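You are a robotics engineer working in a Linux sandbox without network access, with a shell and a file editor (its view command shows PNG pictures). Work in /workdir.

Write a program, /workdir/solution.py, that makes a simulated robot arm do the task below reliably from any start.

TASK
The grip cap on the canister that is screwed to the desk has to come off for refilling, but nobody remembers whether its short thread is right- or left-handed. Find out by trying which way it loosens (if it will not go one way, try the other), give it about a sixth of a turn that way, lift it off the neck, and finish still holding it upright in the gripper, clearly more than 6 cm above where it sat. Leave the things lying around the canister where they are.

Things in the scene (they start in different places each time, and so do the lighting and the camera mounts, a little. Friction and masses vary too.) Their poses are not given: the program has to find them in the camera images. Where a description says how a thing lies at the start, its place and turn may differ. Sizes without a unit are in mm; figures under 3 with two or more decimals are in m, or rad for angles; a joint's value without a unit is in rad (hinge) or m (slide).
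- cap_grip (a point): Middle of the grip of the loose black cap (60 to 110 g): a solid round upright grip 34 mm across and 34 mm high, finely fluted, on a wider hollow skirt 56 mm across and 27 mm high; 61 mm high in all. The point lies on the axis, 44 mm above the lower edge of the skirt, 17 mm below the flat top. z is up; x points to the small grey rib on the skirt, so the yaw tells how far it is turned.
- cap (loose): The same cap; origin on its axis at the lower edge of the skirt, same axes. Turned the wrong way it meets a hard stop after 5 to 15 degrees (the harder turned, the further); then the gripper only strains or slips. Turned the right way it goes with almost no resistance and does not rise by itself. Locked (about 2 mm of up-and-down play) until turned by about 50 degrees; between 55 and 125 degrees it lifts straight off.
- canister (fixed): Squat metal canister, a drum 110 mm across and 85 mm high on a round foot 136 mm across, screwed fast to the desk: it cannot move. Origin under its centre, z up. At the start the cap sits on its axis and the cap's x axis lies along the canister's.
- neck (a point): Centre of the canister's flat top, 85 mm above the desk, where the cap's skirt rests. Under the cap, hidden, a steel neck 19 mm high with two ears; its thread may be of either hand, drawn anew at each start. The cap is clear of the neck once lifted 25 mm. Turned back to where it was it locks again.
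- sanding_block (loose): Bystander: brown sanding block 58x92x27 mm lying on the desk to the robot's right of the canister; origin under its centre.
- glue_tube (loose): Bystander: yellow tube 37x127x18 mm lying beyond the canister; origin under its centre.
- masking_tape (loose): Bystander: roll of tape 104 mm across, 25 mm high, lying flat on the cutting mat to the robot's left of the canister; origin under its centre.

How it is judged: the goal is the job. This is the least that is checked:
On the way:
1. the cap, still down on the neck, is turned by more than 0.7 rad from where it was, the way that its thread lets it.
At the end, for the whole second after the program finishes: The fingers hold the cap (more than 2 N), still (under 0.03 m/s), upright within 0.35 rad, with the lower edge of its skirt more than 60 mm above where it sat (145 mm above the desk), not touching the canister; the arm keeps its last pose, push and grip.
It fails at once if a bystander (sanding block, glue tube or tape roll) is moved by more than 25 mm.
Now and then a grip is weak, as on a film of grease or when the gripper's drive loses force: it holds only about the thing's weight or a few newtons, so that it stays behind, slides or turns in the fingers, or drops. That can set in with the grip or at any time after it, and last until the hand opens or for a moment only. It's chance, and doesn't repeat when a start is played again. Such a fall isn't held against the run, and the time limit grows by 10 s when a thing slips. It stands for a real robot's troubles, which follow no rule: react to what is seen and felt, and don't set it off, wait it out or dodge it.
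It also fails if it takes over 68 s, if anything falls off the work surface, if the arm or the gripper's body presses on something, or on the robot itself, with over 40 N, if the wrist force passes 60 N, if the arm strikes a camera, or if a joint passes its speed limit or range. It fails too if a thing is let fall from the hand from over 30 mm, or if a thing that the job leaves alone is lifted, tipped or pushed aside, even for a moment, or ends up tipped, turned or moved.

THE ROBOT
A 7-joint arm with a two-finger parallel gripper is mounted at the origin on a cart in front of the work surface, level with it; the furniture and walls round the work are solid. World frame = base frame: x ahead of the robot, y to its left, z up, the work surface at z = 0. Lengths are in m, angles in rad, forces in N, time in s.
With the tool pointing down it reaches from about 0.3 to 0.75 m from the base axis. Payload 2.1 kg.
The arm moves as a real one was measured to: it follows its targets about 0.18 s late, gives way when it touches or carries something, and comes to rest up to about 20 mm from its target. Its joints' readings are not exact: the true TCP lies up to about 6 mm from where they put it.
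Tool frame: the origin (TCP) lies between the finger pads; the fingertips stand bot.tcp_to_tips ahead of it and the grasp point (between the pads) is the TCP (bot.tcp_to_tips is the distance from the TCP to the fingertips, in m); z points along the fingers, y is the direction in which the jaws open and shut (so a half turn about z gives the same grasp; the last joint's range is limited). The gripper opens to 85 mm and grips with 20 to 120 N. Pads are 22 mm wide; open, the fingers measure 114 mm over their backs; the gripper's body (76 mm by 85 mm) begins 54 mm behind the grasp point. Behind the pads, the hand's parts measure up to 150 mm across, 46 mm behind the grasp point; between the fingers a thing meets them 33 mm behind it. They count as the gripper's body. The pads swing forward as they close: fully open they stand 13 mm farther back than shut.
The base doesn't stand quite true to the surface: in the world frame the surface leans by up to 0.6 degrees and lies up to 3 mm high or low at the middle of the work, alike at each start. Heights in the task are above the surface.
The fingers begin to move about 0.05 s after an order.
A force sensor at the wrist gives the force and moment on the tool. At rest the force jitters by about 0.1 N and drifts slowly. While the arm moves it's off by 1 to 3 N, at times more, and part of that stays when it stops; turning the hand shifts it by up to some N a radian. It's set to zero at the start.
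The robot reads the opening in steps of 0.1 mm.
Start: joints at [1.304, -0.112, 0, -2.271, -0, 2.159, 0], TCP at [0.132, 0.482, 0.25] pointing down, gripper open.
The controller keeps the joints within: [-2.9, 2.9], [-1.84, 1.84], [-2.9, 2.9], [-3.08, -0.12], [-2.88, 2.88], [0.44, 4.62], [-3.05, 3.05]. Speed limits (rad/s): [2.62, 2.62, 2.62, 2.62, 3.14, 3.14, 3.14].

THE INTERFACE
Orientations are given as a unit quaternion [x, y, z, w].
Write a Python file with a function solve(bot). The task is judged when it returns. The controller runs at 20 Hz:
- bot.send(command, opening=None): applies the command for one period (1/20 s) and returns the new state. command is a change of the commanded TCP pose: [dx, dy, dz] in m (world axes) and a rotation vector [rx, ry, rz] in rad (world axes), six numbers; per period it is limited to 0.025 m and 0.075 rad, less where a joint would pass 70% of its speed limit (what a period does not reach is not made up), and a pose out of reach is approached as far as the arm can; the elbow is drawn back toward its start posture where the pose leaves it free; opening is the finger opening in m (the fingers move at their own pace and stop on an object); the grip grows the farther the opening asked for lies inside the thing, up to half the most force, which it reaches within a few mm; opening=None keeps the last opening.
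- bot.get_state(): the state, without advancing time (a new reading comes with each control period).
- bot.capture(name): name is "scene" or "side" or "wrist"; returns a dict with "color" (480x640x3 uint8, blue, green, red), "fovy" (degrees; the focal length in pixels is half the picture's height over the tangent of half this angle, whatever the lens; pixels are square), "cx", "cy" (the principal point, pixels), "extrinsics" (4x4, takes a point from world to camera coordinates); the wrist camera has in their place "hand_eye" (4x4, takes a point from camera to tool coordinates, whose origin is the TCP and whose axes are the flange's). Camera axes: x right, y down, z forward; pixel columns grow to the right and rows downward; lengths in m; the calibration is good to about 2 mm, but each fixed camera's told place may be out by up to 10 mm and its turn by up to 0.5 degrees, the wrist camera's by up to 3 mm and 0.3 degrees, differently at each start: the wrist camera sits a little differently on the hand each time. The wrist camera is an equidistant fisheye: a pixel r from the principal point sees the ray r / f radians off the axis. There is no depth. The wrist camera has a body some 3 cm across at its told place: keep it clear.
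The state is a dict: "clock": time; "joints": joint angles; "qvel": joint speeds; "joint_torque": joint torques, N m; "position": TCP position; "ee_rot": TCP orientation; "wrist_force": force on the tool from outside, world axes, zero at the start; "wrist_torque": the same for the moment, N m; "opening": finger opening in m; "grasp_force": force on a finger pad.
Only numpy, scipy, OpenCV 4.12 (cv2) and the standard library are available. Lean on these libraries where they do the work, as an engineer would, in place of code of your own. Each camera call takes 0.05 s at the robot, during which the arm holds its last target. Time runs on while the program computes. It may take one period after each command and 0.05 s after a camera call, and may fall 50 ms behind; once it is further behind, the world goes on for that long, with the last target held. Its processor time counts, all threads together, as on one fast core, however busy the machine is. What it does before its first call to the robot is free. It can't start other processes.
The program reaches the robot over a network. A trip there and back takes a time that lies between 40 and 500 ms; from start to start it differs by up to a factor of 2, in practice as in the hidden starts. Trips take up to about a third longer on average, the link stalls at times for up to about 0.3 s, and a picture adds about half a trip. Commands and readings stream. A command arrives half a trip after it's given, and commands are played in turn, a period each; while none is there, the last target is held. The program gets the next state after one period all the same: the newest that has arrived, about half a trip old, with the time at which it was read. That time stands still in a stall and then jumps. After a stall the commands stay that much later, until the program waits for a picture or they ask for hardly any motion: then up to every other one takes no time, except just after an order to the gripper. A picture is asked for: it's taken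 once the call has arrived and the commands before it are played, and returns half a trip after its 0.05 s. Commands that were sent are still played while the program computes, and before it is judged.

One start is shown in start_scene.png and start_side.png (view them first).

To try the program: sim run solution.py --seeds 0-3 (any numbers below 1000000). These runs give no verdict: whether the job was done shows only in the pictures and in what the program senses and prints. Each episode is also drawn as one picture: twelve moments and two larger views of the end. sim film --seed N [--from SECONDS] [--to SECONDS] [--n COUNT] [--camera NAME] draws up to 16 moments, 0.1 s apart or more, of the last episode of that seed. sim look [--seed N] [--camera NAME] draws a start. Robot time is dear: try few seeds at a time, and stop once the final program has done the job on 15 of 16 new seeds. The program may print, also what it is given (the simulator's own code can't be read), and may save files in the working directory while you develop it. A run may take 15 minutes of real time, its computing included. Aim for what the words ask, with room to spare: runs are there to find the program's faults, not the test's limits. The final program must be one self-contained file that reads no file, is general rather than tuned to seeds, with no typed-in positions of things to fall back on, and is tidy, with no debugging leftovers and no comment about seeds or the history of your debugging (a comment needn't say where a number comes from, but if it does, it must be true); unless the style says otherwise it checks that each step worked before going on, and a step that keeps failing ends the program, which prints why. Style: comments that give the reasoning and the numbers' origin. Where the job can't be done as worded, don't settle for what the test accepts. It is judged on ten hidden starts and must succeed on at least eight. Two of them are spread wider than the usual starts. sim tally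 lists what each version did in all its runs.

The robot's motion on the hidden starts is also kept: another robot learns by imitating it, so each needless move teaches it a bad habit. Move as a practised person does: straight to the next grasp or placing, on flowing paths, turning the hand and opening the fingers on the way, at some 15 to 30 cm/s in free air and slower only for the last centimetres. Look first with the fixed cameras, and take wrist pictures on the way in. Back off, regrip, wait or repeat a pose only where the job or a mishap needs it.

View /workdir/start_scene.png

View /workdir/start_side.png

```bash
cd /workdir; ls -la; sim --help; python3 -V; nproc
```

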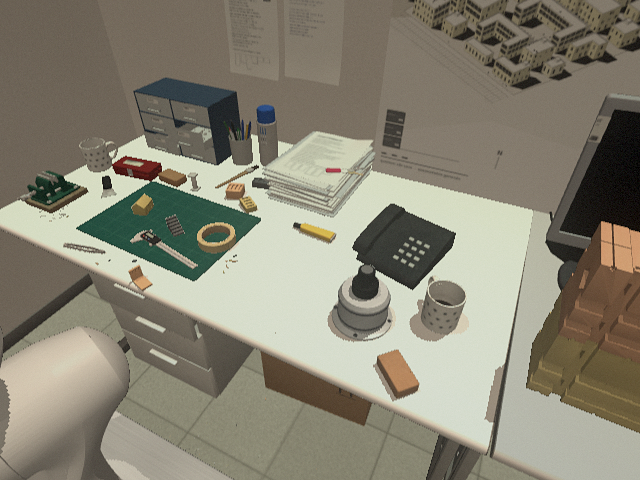

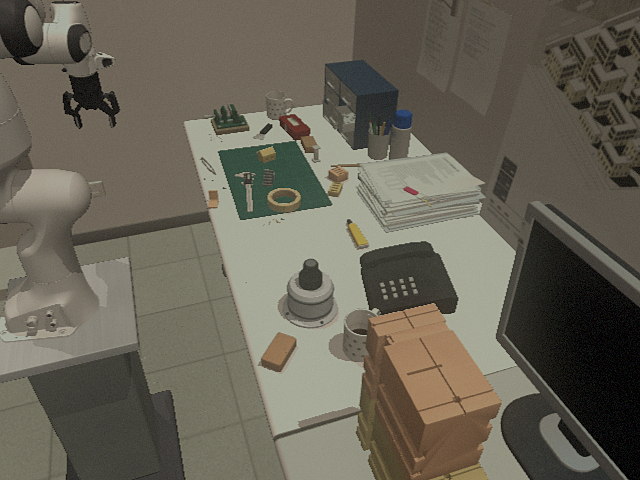

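```text
total 1040
drwxr-xr-x  3 agent agent   4096 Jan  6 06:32 .
drwxr-xr-x 23 root  root    4096 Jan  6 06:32 ..
drwxr-xr-x  2 agent agent   4096 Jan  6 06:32 pics
-rw-r--r--  1 agent agent 505468 Jan  1  1970 start_scene.png
-rw-r--r--  1 agent agent 541890 Jan  1  1970 start_side.png
usage: sim [-h] {run,look,film,tally} ...

positional arguments:
  {run,look,film,tally}

options:
  -h, --help            show this help message and exit
Python 3.13.15
4
```

```bash
cd /workdir; sim run --help; sim look --help; sim film --help; sim tally; ls pics; for s in 1 2 3 4 5 6; do sim look --seed $s; done; ls pics
```

```text
usage: sim run [-h] [--seeds SEEDS] [--film] program

positional arguments:
  program

options:
  -h, --help     show this help message and exit
  --seeds SEEDS
  --film
usage: sim look [-h] [--seed SEED] [--camera CAMERA]

options:
  -h, --help       show this help message and exit
  --seed SEED
  --camera CAMERA
usage: sim film [-h] [--seed SEED] [--from START] [--to STOP] [--n N]
                [--camera CAMERA]

options:
  -h, --help       show this help message and exit
  --seed SEED
  --from START
  --to STOP
  --n N
  --camera CAMERA
no runs yet
picture: /workdir/pics/look_1.png
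picture: /workdir/pics/look_2.png
picture: /workdir/pics/look_3.png
picture: /workdir/pics/look_4.png
picture: /workdir/pics/look_5.png
picture: /workdir/pics/look_6.png
look_1.png
look_2.png
look_3.png
look_4.png
look_5.png
look_6.png
```

```bash
cd /workdir; python3 -c "
import cv2,numpy as np
ims=[cv2.imread(f'pics/look_{i}.png') for i in range(1,7)]
print(ims[0].shape)
cv2.imwrite('m.png',np.vstack([np.hstack(ims[i:i+2]) for i in (0,2,4)]))"
```

View /workdir/m.png

```text
(480, 640, 3)
```

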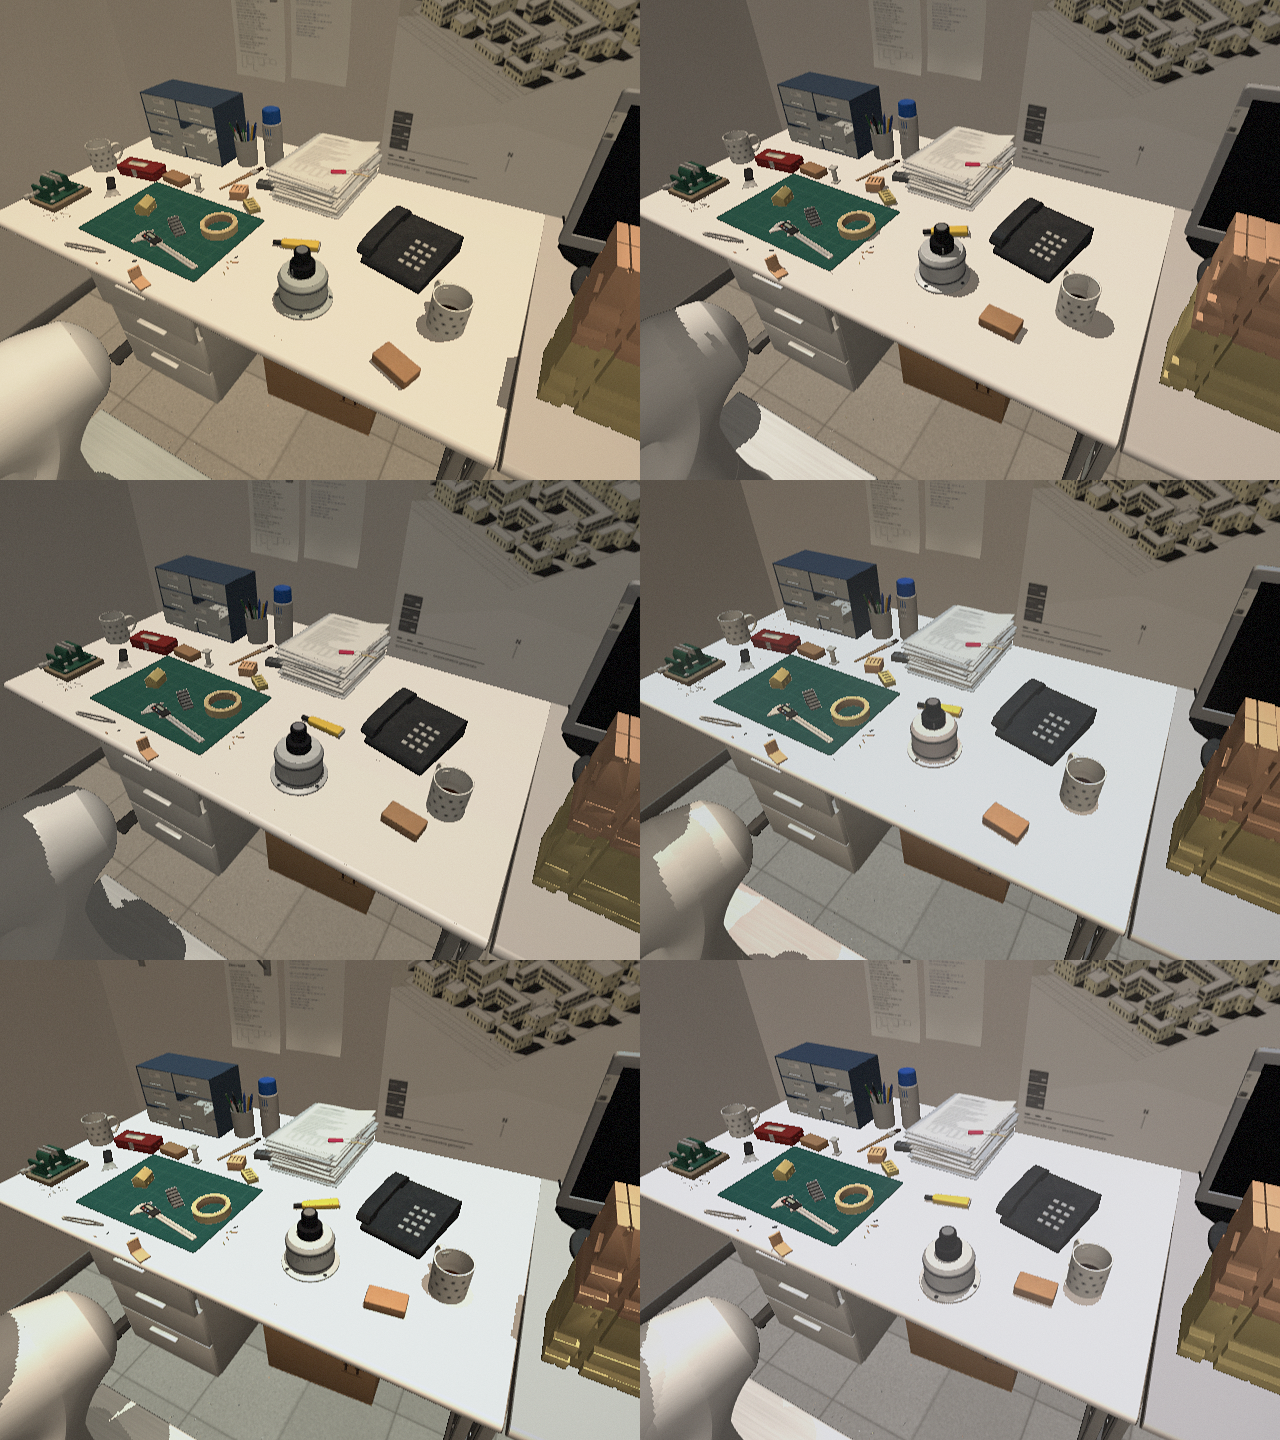

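```bash
cd /workdir; mkdir -p d; cat > probe.py <<'E'
import pickle, numpy as np, time
def solve(bot):
    s=bot.get_state(); print(s, bot.tcp_to_tips, [a for a in dir(bot) if a[0]!='_'])
    out={}
    for n in ("scene","side","wrist"):
        out[n]=bot.capture(n); print(n,{k:v for k,v in out[n].items() if k!='color'}, bot.get_state()['clock'])
    pickle.dump(out,open(f'/workdir/d/p_{time.time_ns()}.pkl','wb'))
E
sim run probe.py --seeds 1-2; ls d; sim look --seed 1 --camera wrist
```

```text
seed 1: ran (2.09 s)
  peaks (forces smoothed over 0.04 s; joint_speed as a share of its limit): {'wrist_N': 0.03, 'joint_speed': 0.0}
  printed:
    {'clock': 0.0, 'joints': array([ 1.30400141e+00, -1.08113708e-01,  1.38459969e-06, -2.27101456e+00,
            2.14033370e-06,  2.15918555e+00, -3.16924143e-06]), 'qvel': array([-0.00077605,  0.00032498,  0.00096286,  0.00118927,  0.00061401,
            0.00089334,  0.00028514]), 'joint_torque': array([-1.05097687e-01, -2.74168857e+01, -2.08045479e-01,  2.32186103e+01,
            6.70660337e-01,  2.49829419e+00,  1.09034365e-02]), 'position': array([0.13172042, 0.48194797, 0.24847406]), 'ee_rot': array([ 0.79486902,  0.60677821, -0.00147709,  0.00112653]), 'wrist_force': array([0., 0., 0.]), 'wrist_torque': array([ 0.00231449, -0.00529545,  0.00156671]), 'grasp_force': 0.0, 'opening': 0.08544} 0.019 ['MotionError', 'capture', 'get_state', 'send', 'tcp_to_tips']
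    scene {'fovy': 60.51251932339057, 'cx': 316.4944028991459, 'cy': 241.9997481774929, 'extrinsics': array([[ 0.47009702, -0.88255282, -0.01045508, -0.32087483],
           [-0.55405752, -0.28585981, -0.7818596 ,  0.4307467 ],
           [ 0.68704371,  0.37334258, -0.62336687,  0.57747558],
           [ 0.        ,  0.        ,  0.        ,  1.        ]])} 0.1917
    side {'fovy': 49.17186062524081, 'cx': 316.114707934399, 'cy': 233.62256435287497, 'extrinsics': array([[ 0.93742366, -0.34792231, -0.01367279, -0.6001803 ],
           [-0.22942926, -0.58767095, -0.77588986,  0.17730083],
           [ 0.26191429,  0.73047445, -0.63072021,  1.2985502 ],
           [ 0.        ,  0.        ,  0.        ,  1.        ]])} 0.4583
    wrist {'fovy': 65.70646984690485, 'cx': 319.54054177054945, 'cy': 238.96187233876458, 'hand_eye': array([[-6.32575273e-04,  9.50653230e-01,  3.10254792e-01,
            -7.92583494e-02],
           [-9.99999328e-01, -9.02873351e-04,  7.27610421e-04,
             2.33126717e-02],
           [ 9.71825980e-04, -3.10254123e-01,  9.50653162e-01,
            -1.23394617e-01],
           [ 0.00000000e+00,  0.00000000e+00,  0.00000000e+00,
             1.00000000e+00]])} 0.7167
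seed 2: ran (1.89 s)
  peaks (forces smoothed over 0.04 s; joint_speed as a share of its limit): {'wrist_N': 0.03, 'joint_speed': 0.0}
  printed:
    {'clock': 0.0, 'joints': array([ 1.30401186e+00, -1.08113442e-01,  6.37932557e-06, -2.27100755e+00,
           -6.30880153e-06,  2.15919178e+00,  2.00627989e-06]), 'qvel': array([ 3.85126373e-04,  6.38622507e-04,  5.85208707e-04, -6.38707772e-05,
            5.16966314e-04,  4.92238994e-04,  4.21424174e-05]), 'joint_torque': array([-1.07005232e-01, -2.74283722e+01, -2.26748766e-01,  2.32035772e+01,
            6.62941317e-01,  2.49433722e+00, -2.43658607e-03]), 'position': array([0.13171558, 0.48195391, 0.24847764]), 'ee_rot': array([ 0.79486449,  0.60678416, -0.00146963,  0.00112562]), 'wrist_force': array([0., 0., 0.]), 'wrist_torque': array([ 0.0005829 ,  0.00304101, -0.00165625]), 'grasp_force': 0.0, 'opening': 0.08544} 0.019 ['MotionError', 'capture', 'get_state', 'send', 'tcp_to_tips']
    scene {'fovy': 60.51251932339057, 'cx': 316.4944028991459, 'cy': 241.9997481774929, 'extrinsics': array([[ 0.46982135, -0.88273623, -0.00668157, -0.32702993],
           [-0.56093808, -0.29268826, -0.77439141,  0.40917797],
           [ 0.68162774,  0.36757356, -0.63267156,  0.60774088],
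           [ 0.        ,  0.        ,  0.        ,  1.        ]])} 0.1417
    side {'fovy': 49.17186062524081, 'cx': 316.114707934399, 'cy': 233.62256435287497, 'extrinsics': array([[ 0.93718954, -0.34842129, -0.01668418, -0.60454109],
           [-0.22043052, -0.55449171, -0.80246454,  0.23161889],
           [ 0.27034449,  0.75573907, -0.59646652,  1.28820126],
           [ 0.        ,  0.        ,  0.        ,  1.        ]])} 0.3333
    wrist {'fovy': 65.70646984690485, 'cx': 319.54054177054945, 'cy': 238.96187233876458, 'hand_eye': array([[-6.32575273e-04,  9.50653230e-01,  3.10254792e-01,
            -7.92584826e-02],
           [-9.99999328e-01, -9.02873351e-04,  7.27610421e-04,
             2.33136914e-02],
           [ 9.71825980e-04, -3.10254123e-01,  9.50653162e-01,
            -1.23394059e-01],
           [ 0.00000000e+00,  0.00000000e+00,  0.00000000e+00,
             1.00000000e+00]])} 0.5333
2 run
p_1799217231854624800.pkl
p_1799217232654561753.pkl
picture: /workdir/pics/look_7.png
```

```bash
cd /workdir; python3 -c "
import cv2,numpy as np,pickle,glob
o=[pickle.load(open(f,'rb')) for f in sorted(glob.glob('d/p_*'))]
def crop(im,x,y): return cv2.resize(im[y-64:y+64,x-64:x+64],None,fx=5,fy=5,interpolation=cv2.INTER_NEAREST)
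a=np.hstack([o[0]['wrist']['color'],o[1]['side']['color']])
b=np.hstack([crop(o[0]['scene']['color'],303,280),crop(o[1]['scene']['color'],303,260)])
cv2.imwrite('m.png',np.vstack([a,b]))
for n in ('scene','side'): print(np.linalg.inv(o[0][n]['extrinsics'])[:3,3])
"
```

View /workdir/m.png

```text
[-0.03108389 -0.39230906  0.6991792 ]
[ 0.26936735 -1.05574826  0.9441486 ]
```

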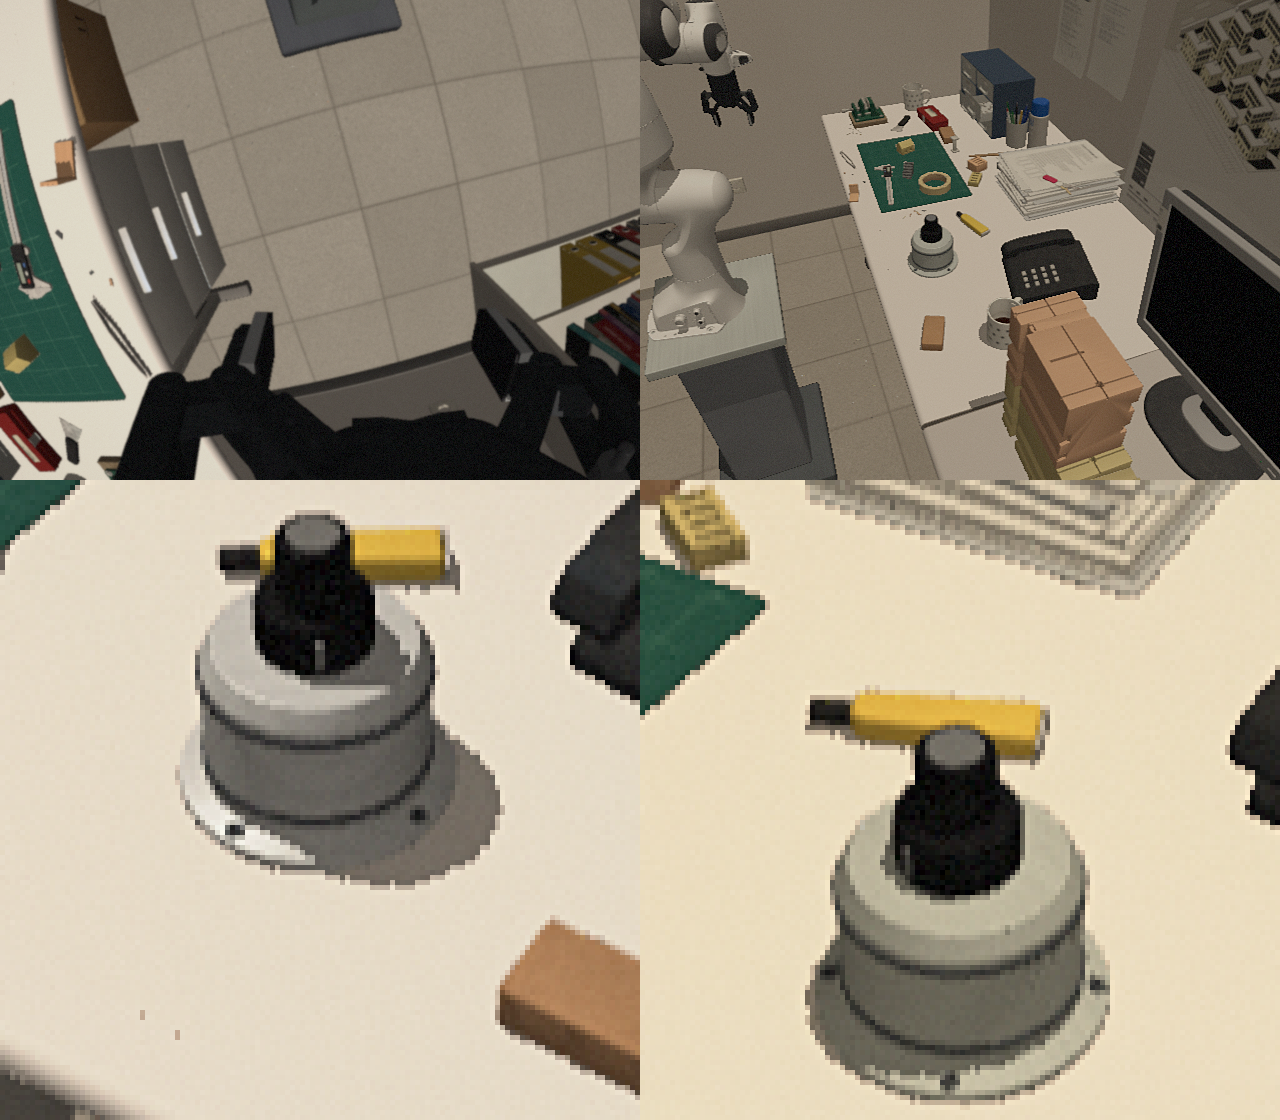

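```bash
cd /workdir; mkdir -p L; for s in $(seq 10 39); do for c in scene side; do f=$(sim look --seed $s --camera $c | awk '{print $2}'); mv $f L/${c}_$s.png; done; done
cat > vis.py <<'E'
import numpy as np, cv2
from scipy import ndimage
NECK_Z=0.085; SKIRT_R=0.028; SKIRT_H=0.027; GRIP_R=0.017; CAP_H=0.061; DRUM_R=0.055
class View:
    def __init__(s, shot, world_to_cam, fisheye=False):
        s.T=world_to_cam; s.fisheye=fisheye
        s.f=240/np.tan(np.radians(shot['fovy'])/2); s.c=np.array([shot['cx'],shot['cy']])
        s.eye=np.linalg.inv(s.T)[:3,3]
        s.log=np.log(shot['color'].max(2).astype(np.float32)+8)
    def project(s,p):
        q=p@s.T[:3,:3].T+s.T[:3,3]
        if s.fisheye:
            r=np.hypot(q[...,0],q[...,1])+1e-12
            return s.c+q[...,:2]*(s.f*np.arctan2(r,q[...,2])/r)[...,None]
        return s.c+s.f*q[...,:2]/q[...,2:]
    def sample(s,p):
        uv=s.project(p).astype(np.float32); sh=uv.shape[:-1]
        return cv2.remap(s.log,uv.reshape(-1,sh[-1],2),None,cv2.INTER_LINEAR,borderMode=cv2.BORDER_REPLICATE).reshape(sh)
def score(v,xy):
    d=v.eye[:2]-xy; a0=np.arctan2(d[:,1],d[:,0])[:,None]
    def pts(spec):
        r,a,z=np.array(spec,float).T; a=a0+np.radians(a)
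        return np.stack([xy[:,:1]+r*np.cos(a),xy[:,1:]+r*np.sin(a),np.broadcast_to(z+NECK_Z,a.shape)],-1)
    dark=[(.024,a,.006) for a in(-85,-50,-20,20,50,85)]+[(.023,a,.022) for a in(-90,0,90)]+[(.012,a,z) for a in(-90,90) for z in(.036,.046)]+[(.017,0,.04)]
    light=[(.036,a,0) for a in(-110,-85,-55,-20,20,55,85,110)]+[(.025,a,.055) for a in(-90,90)]+[(.034,a,.02) for a in(-90,90)]
    D=np.sort(v.sample(pts(dark)),1); Lg=np.sort(v.sample(pts(light)),1)
    return Lg[:,:6].mean(1)-D[:,-7:].mean(1)
E
cat > t1.py <<'E'
from vis import *
import pickle,glob,time
o=pickle.load(open(sorted(glob.glob('d/p_*'))[0],'rb'))
xs=np.arange(.25,.85,.005); ys=np.arange(-.55,.55,.005)
G=np.stack(np.meshgrid(xs,ys,indexing='ij'),-1); xy=G.reshape(-1,2)
cr=[]
for s in range(10,40):
  line=f'{s}'
  for c in('scene','side'):
    sh=dict(o[c]); sh['color']=cv2.imread(f'L/{c}_{s}.png'); v=View(sh,sh['extrinsics'])
    t=time.time();S=score(v,xy);t=time.time()-t; i=S.argmax(); far=np.linalg.norm(xy-xy[i],axis=1)>.03
    line+=f' | {xy[i].round(3)} {S[i]:.2f} 2nd {S[far].max():.2f} {t:.3f}s'
    u=v.project(np.r_[xy[i],.1]).astype(int)
    cr.append(cv2.resize((255*(sh['color'][u[1]-32:u[1]+32,u[0]-32:u[0]+32]/255)**.6).astype(np.uint8),None,fx=2.5,fy=2.5,interpolation=cv2.INTER_CUBIC))
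  print(line)
cv2.imwrite('m.png',np.vstack([np.hstack(cr[i:i+10]) for i in range(0,60,10)]))
E
python3 t1.py
```

View /workdir/m.png

```text
10 | [ 0.515 -0.14 ] 0.93 2nd 0.09 0.306s | [ 0.555 -0.1  ] 0.47 2nd 0.12 0.116s
11 | [ 0.48  -0.105] 1.64 2nd 0.12 0.122s | [ 0.51 -0.06] 0.66 2nd 0.17 0.117s
12 | [0.58 0.09] 0.88 2nd 0.32 0.146s | [0.59 0.13] 2.08 2nd 0.73 0.147s
13 | [0.53  0.065] 2.01 2nd 0.19 0.123s | [0.535 0.09 ] 1.56 2nd 0.76 0.119s
14 | [ 0.65 -0.01] 0.83 2nd 0.41 0.148s | [0.715 0.06 ] 1.75 2nd 0.77 0.138s
15 | [0.5  0.07] 2.06 2nd 0.18 0.153s | [0.525 0.11 ] 1.54 2nd 0.71 0.131s
16 | [0.64  0.045] 2.22 2nd 0.12 0.116s | [0.7   0.135] 1.76 2nd 0.46 0.142s
17 | [0.545 0.015] 2.14 2nd 0.14 0.133s | [0.605 0.09 ] 1.79 2nd 0.43 0.118s
18 | [0.475 0.065] 1.22 2nd 0.12 0.109s | [0.535 0.16 ] 1.80 2nd 0.27 0.085s
19 | [0.525 0.07 ] 1.80 2nd 0.19 0.103s | [0.565 0.14 ] 1.77 2nd 0.18 0.088s
20 | [0.53  0.015] 1.58 2nd 0.21 0.137s | [0.55  0.045] 1.69 2nd 0.44 0.134s
21 | [ 0.575 -0.015] 1.99 2nd 0.27 0.145s | [0.615 0.015] 1.97 2nd 0.20 0.142s
22 | [ 0.54  -0.105] 1.01 2nd 0.13 0.142s | [ 0.585 -0.07 ] 0.97 2nd 0.21 0.233s
23 | [0.675 0.1  ] 1.15 2nd 0.12 0.112s | [0.705 0.155] 1.66 2nd 0.17 0.125s
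24 | [ 0.58  -0.025] 2.22 2nd 0.52 0.129s | [ 0.635 -0.01 ] 2.03 2nd 0.47 0.123s
25 | [ 0.525 -0.125] 1.75 2nd 0.51 0.123s | [ 0.605 -0.02 ] 0.83 2nd 0.11 0.121s
26 | [ 0.525 -0.105] 2.04 2nd 0.20 0.116s | [ 0.56 -0.09] 2.10 2nd 0.57 0.119s
27 | [ 0.55 -0.1 ] 2.02 2nd 0.20 0.120s | [ 0.58 -0.04] 1.70 2nd 0.62 0.126s
28 | [ 0.54  -0.045] 1.03 2nd 0.19 0.135s | [ 0.59  -0.005] 1.88 2nd 0.20 0.117s
29 | [ 0.52  -0.115] 2.06 2nd 0.20 0.164s | [ 0.57 -0.05] 0.95 2nd 0.34 0.143s
30 | [0.535 0.02 ] 1.60 2nd 0.16 0.157s | [0.555 0.06 ] 1.79 2nd 0.23 0.131s
31 | [ 0.585 -0.08 ] 1.06 2nd 0.31 0.140s | [ 0.625 -0.04 ] 1.86 2nd 0.26 0.142s
32 | [0.575 0.03 ] 2.23 2nd 0.23 0.125s | [0.62  0.095] 1.21 2nd 0.49 0.129s
33 | [0.6   0.055] 0.93 2nd 0.24 0.091s | [0.655 0.145] 0.81 2nd 0.51 0.132s
34 | [ 0.485 -0.005] 1.06 2nd 0.12 0.117s | [0.525 0.075] 1.12 2nd 0.33 0.135s
35 | [ 0.595 -0.105] 2.05 2nd 0.26 0.136s | [ 0.585 -0.07 ] 2.00 2nd 0.52 0.128s
36 | [0.5   0.035] 2.26 2nd 0.29 0.134s | [0.505 0.07 ] 1.51 2nd 0.51 0.138s
37 | [ 0.62 -0.06] 1.03 2nd 0.13 0.136s | [0.645 0.015] 1.12 2nd 0.29 0.114s
38 | [ 0.6  -0.14] 2.04 2nd 0.27 0.113s | [ 0.66  -0.055] 2.14 2nd 0.24 0.089s
39 | [ 0.58  -0.065] 1.07 2nd 0.20 0.086s | [0.6  0.02] 0.92 2nd 0.14 0.138s
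```

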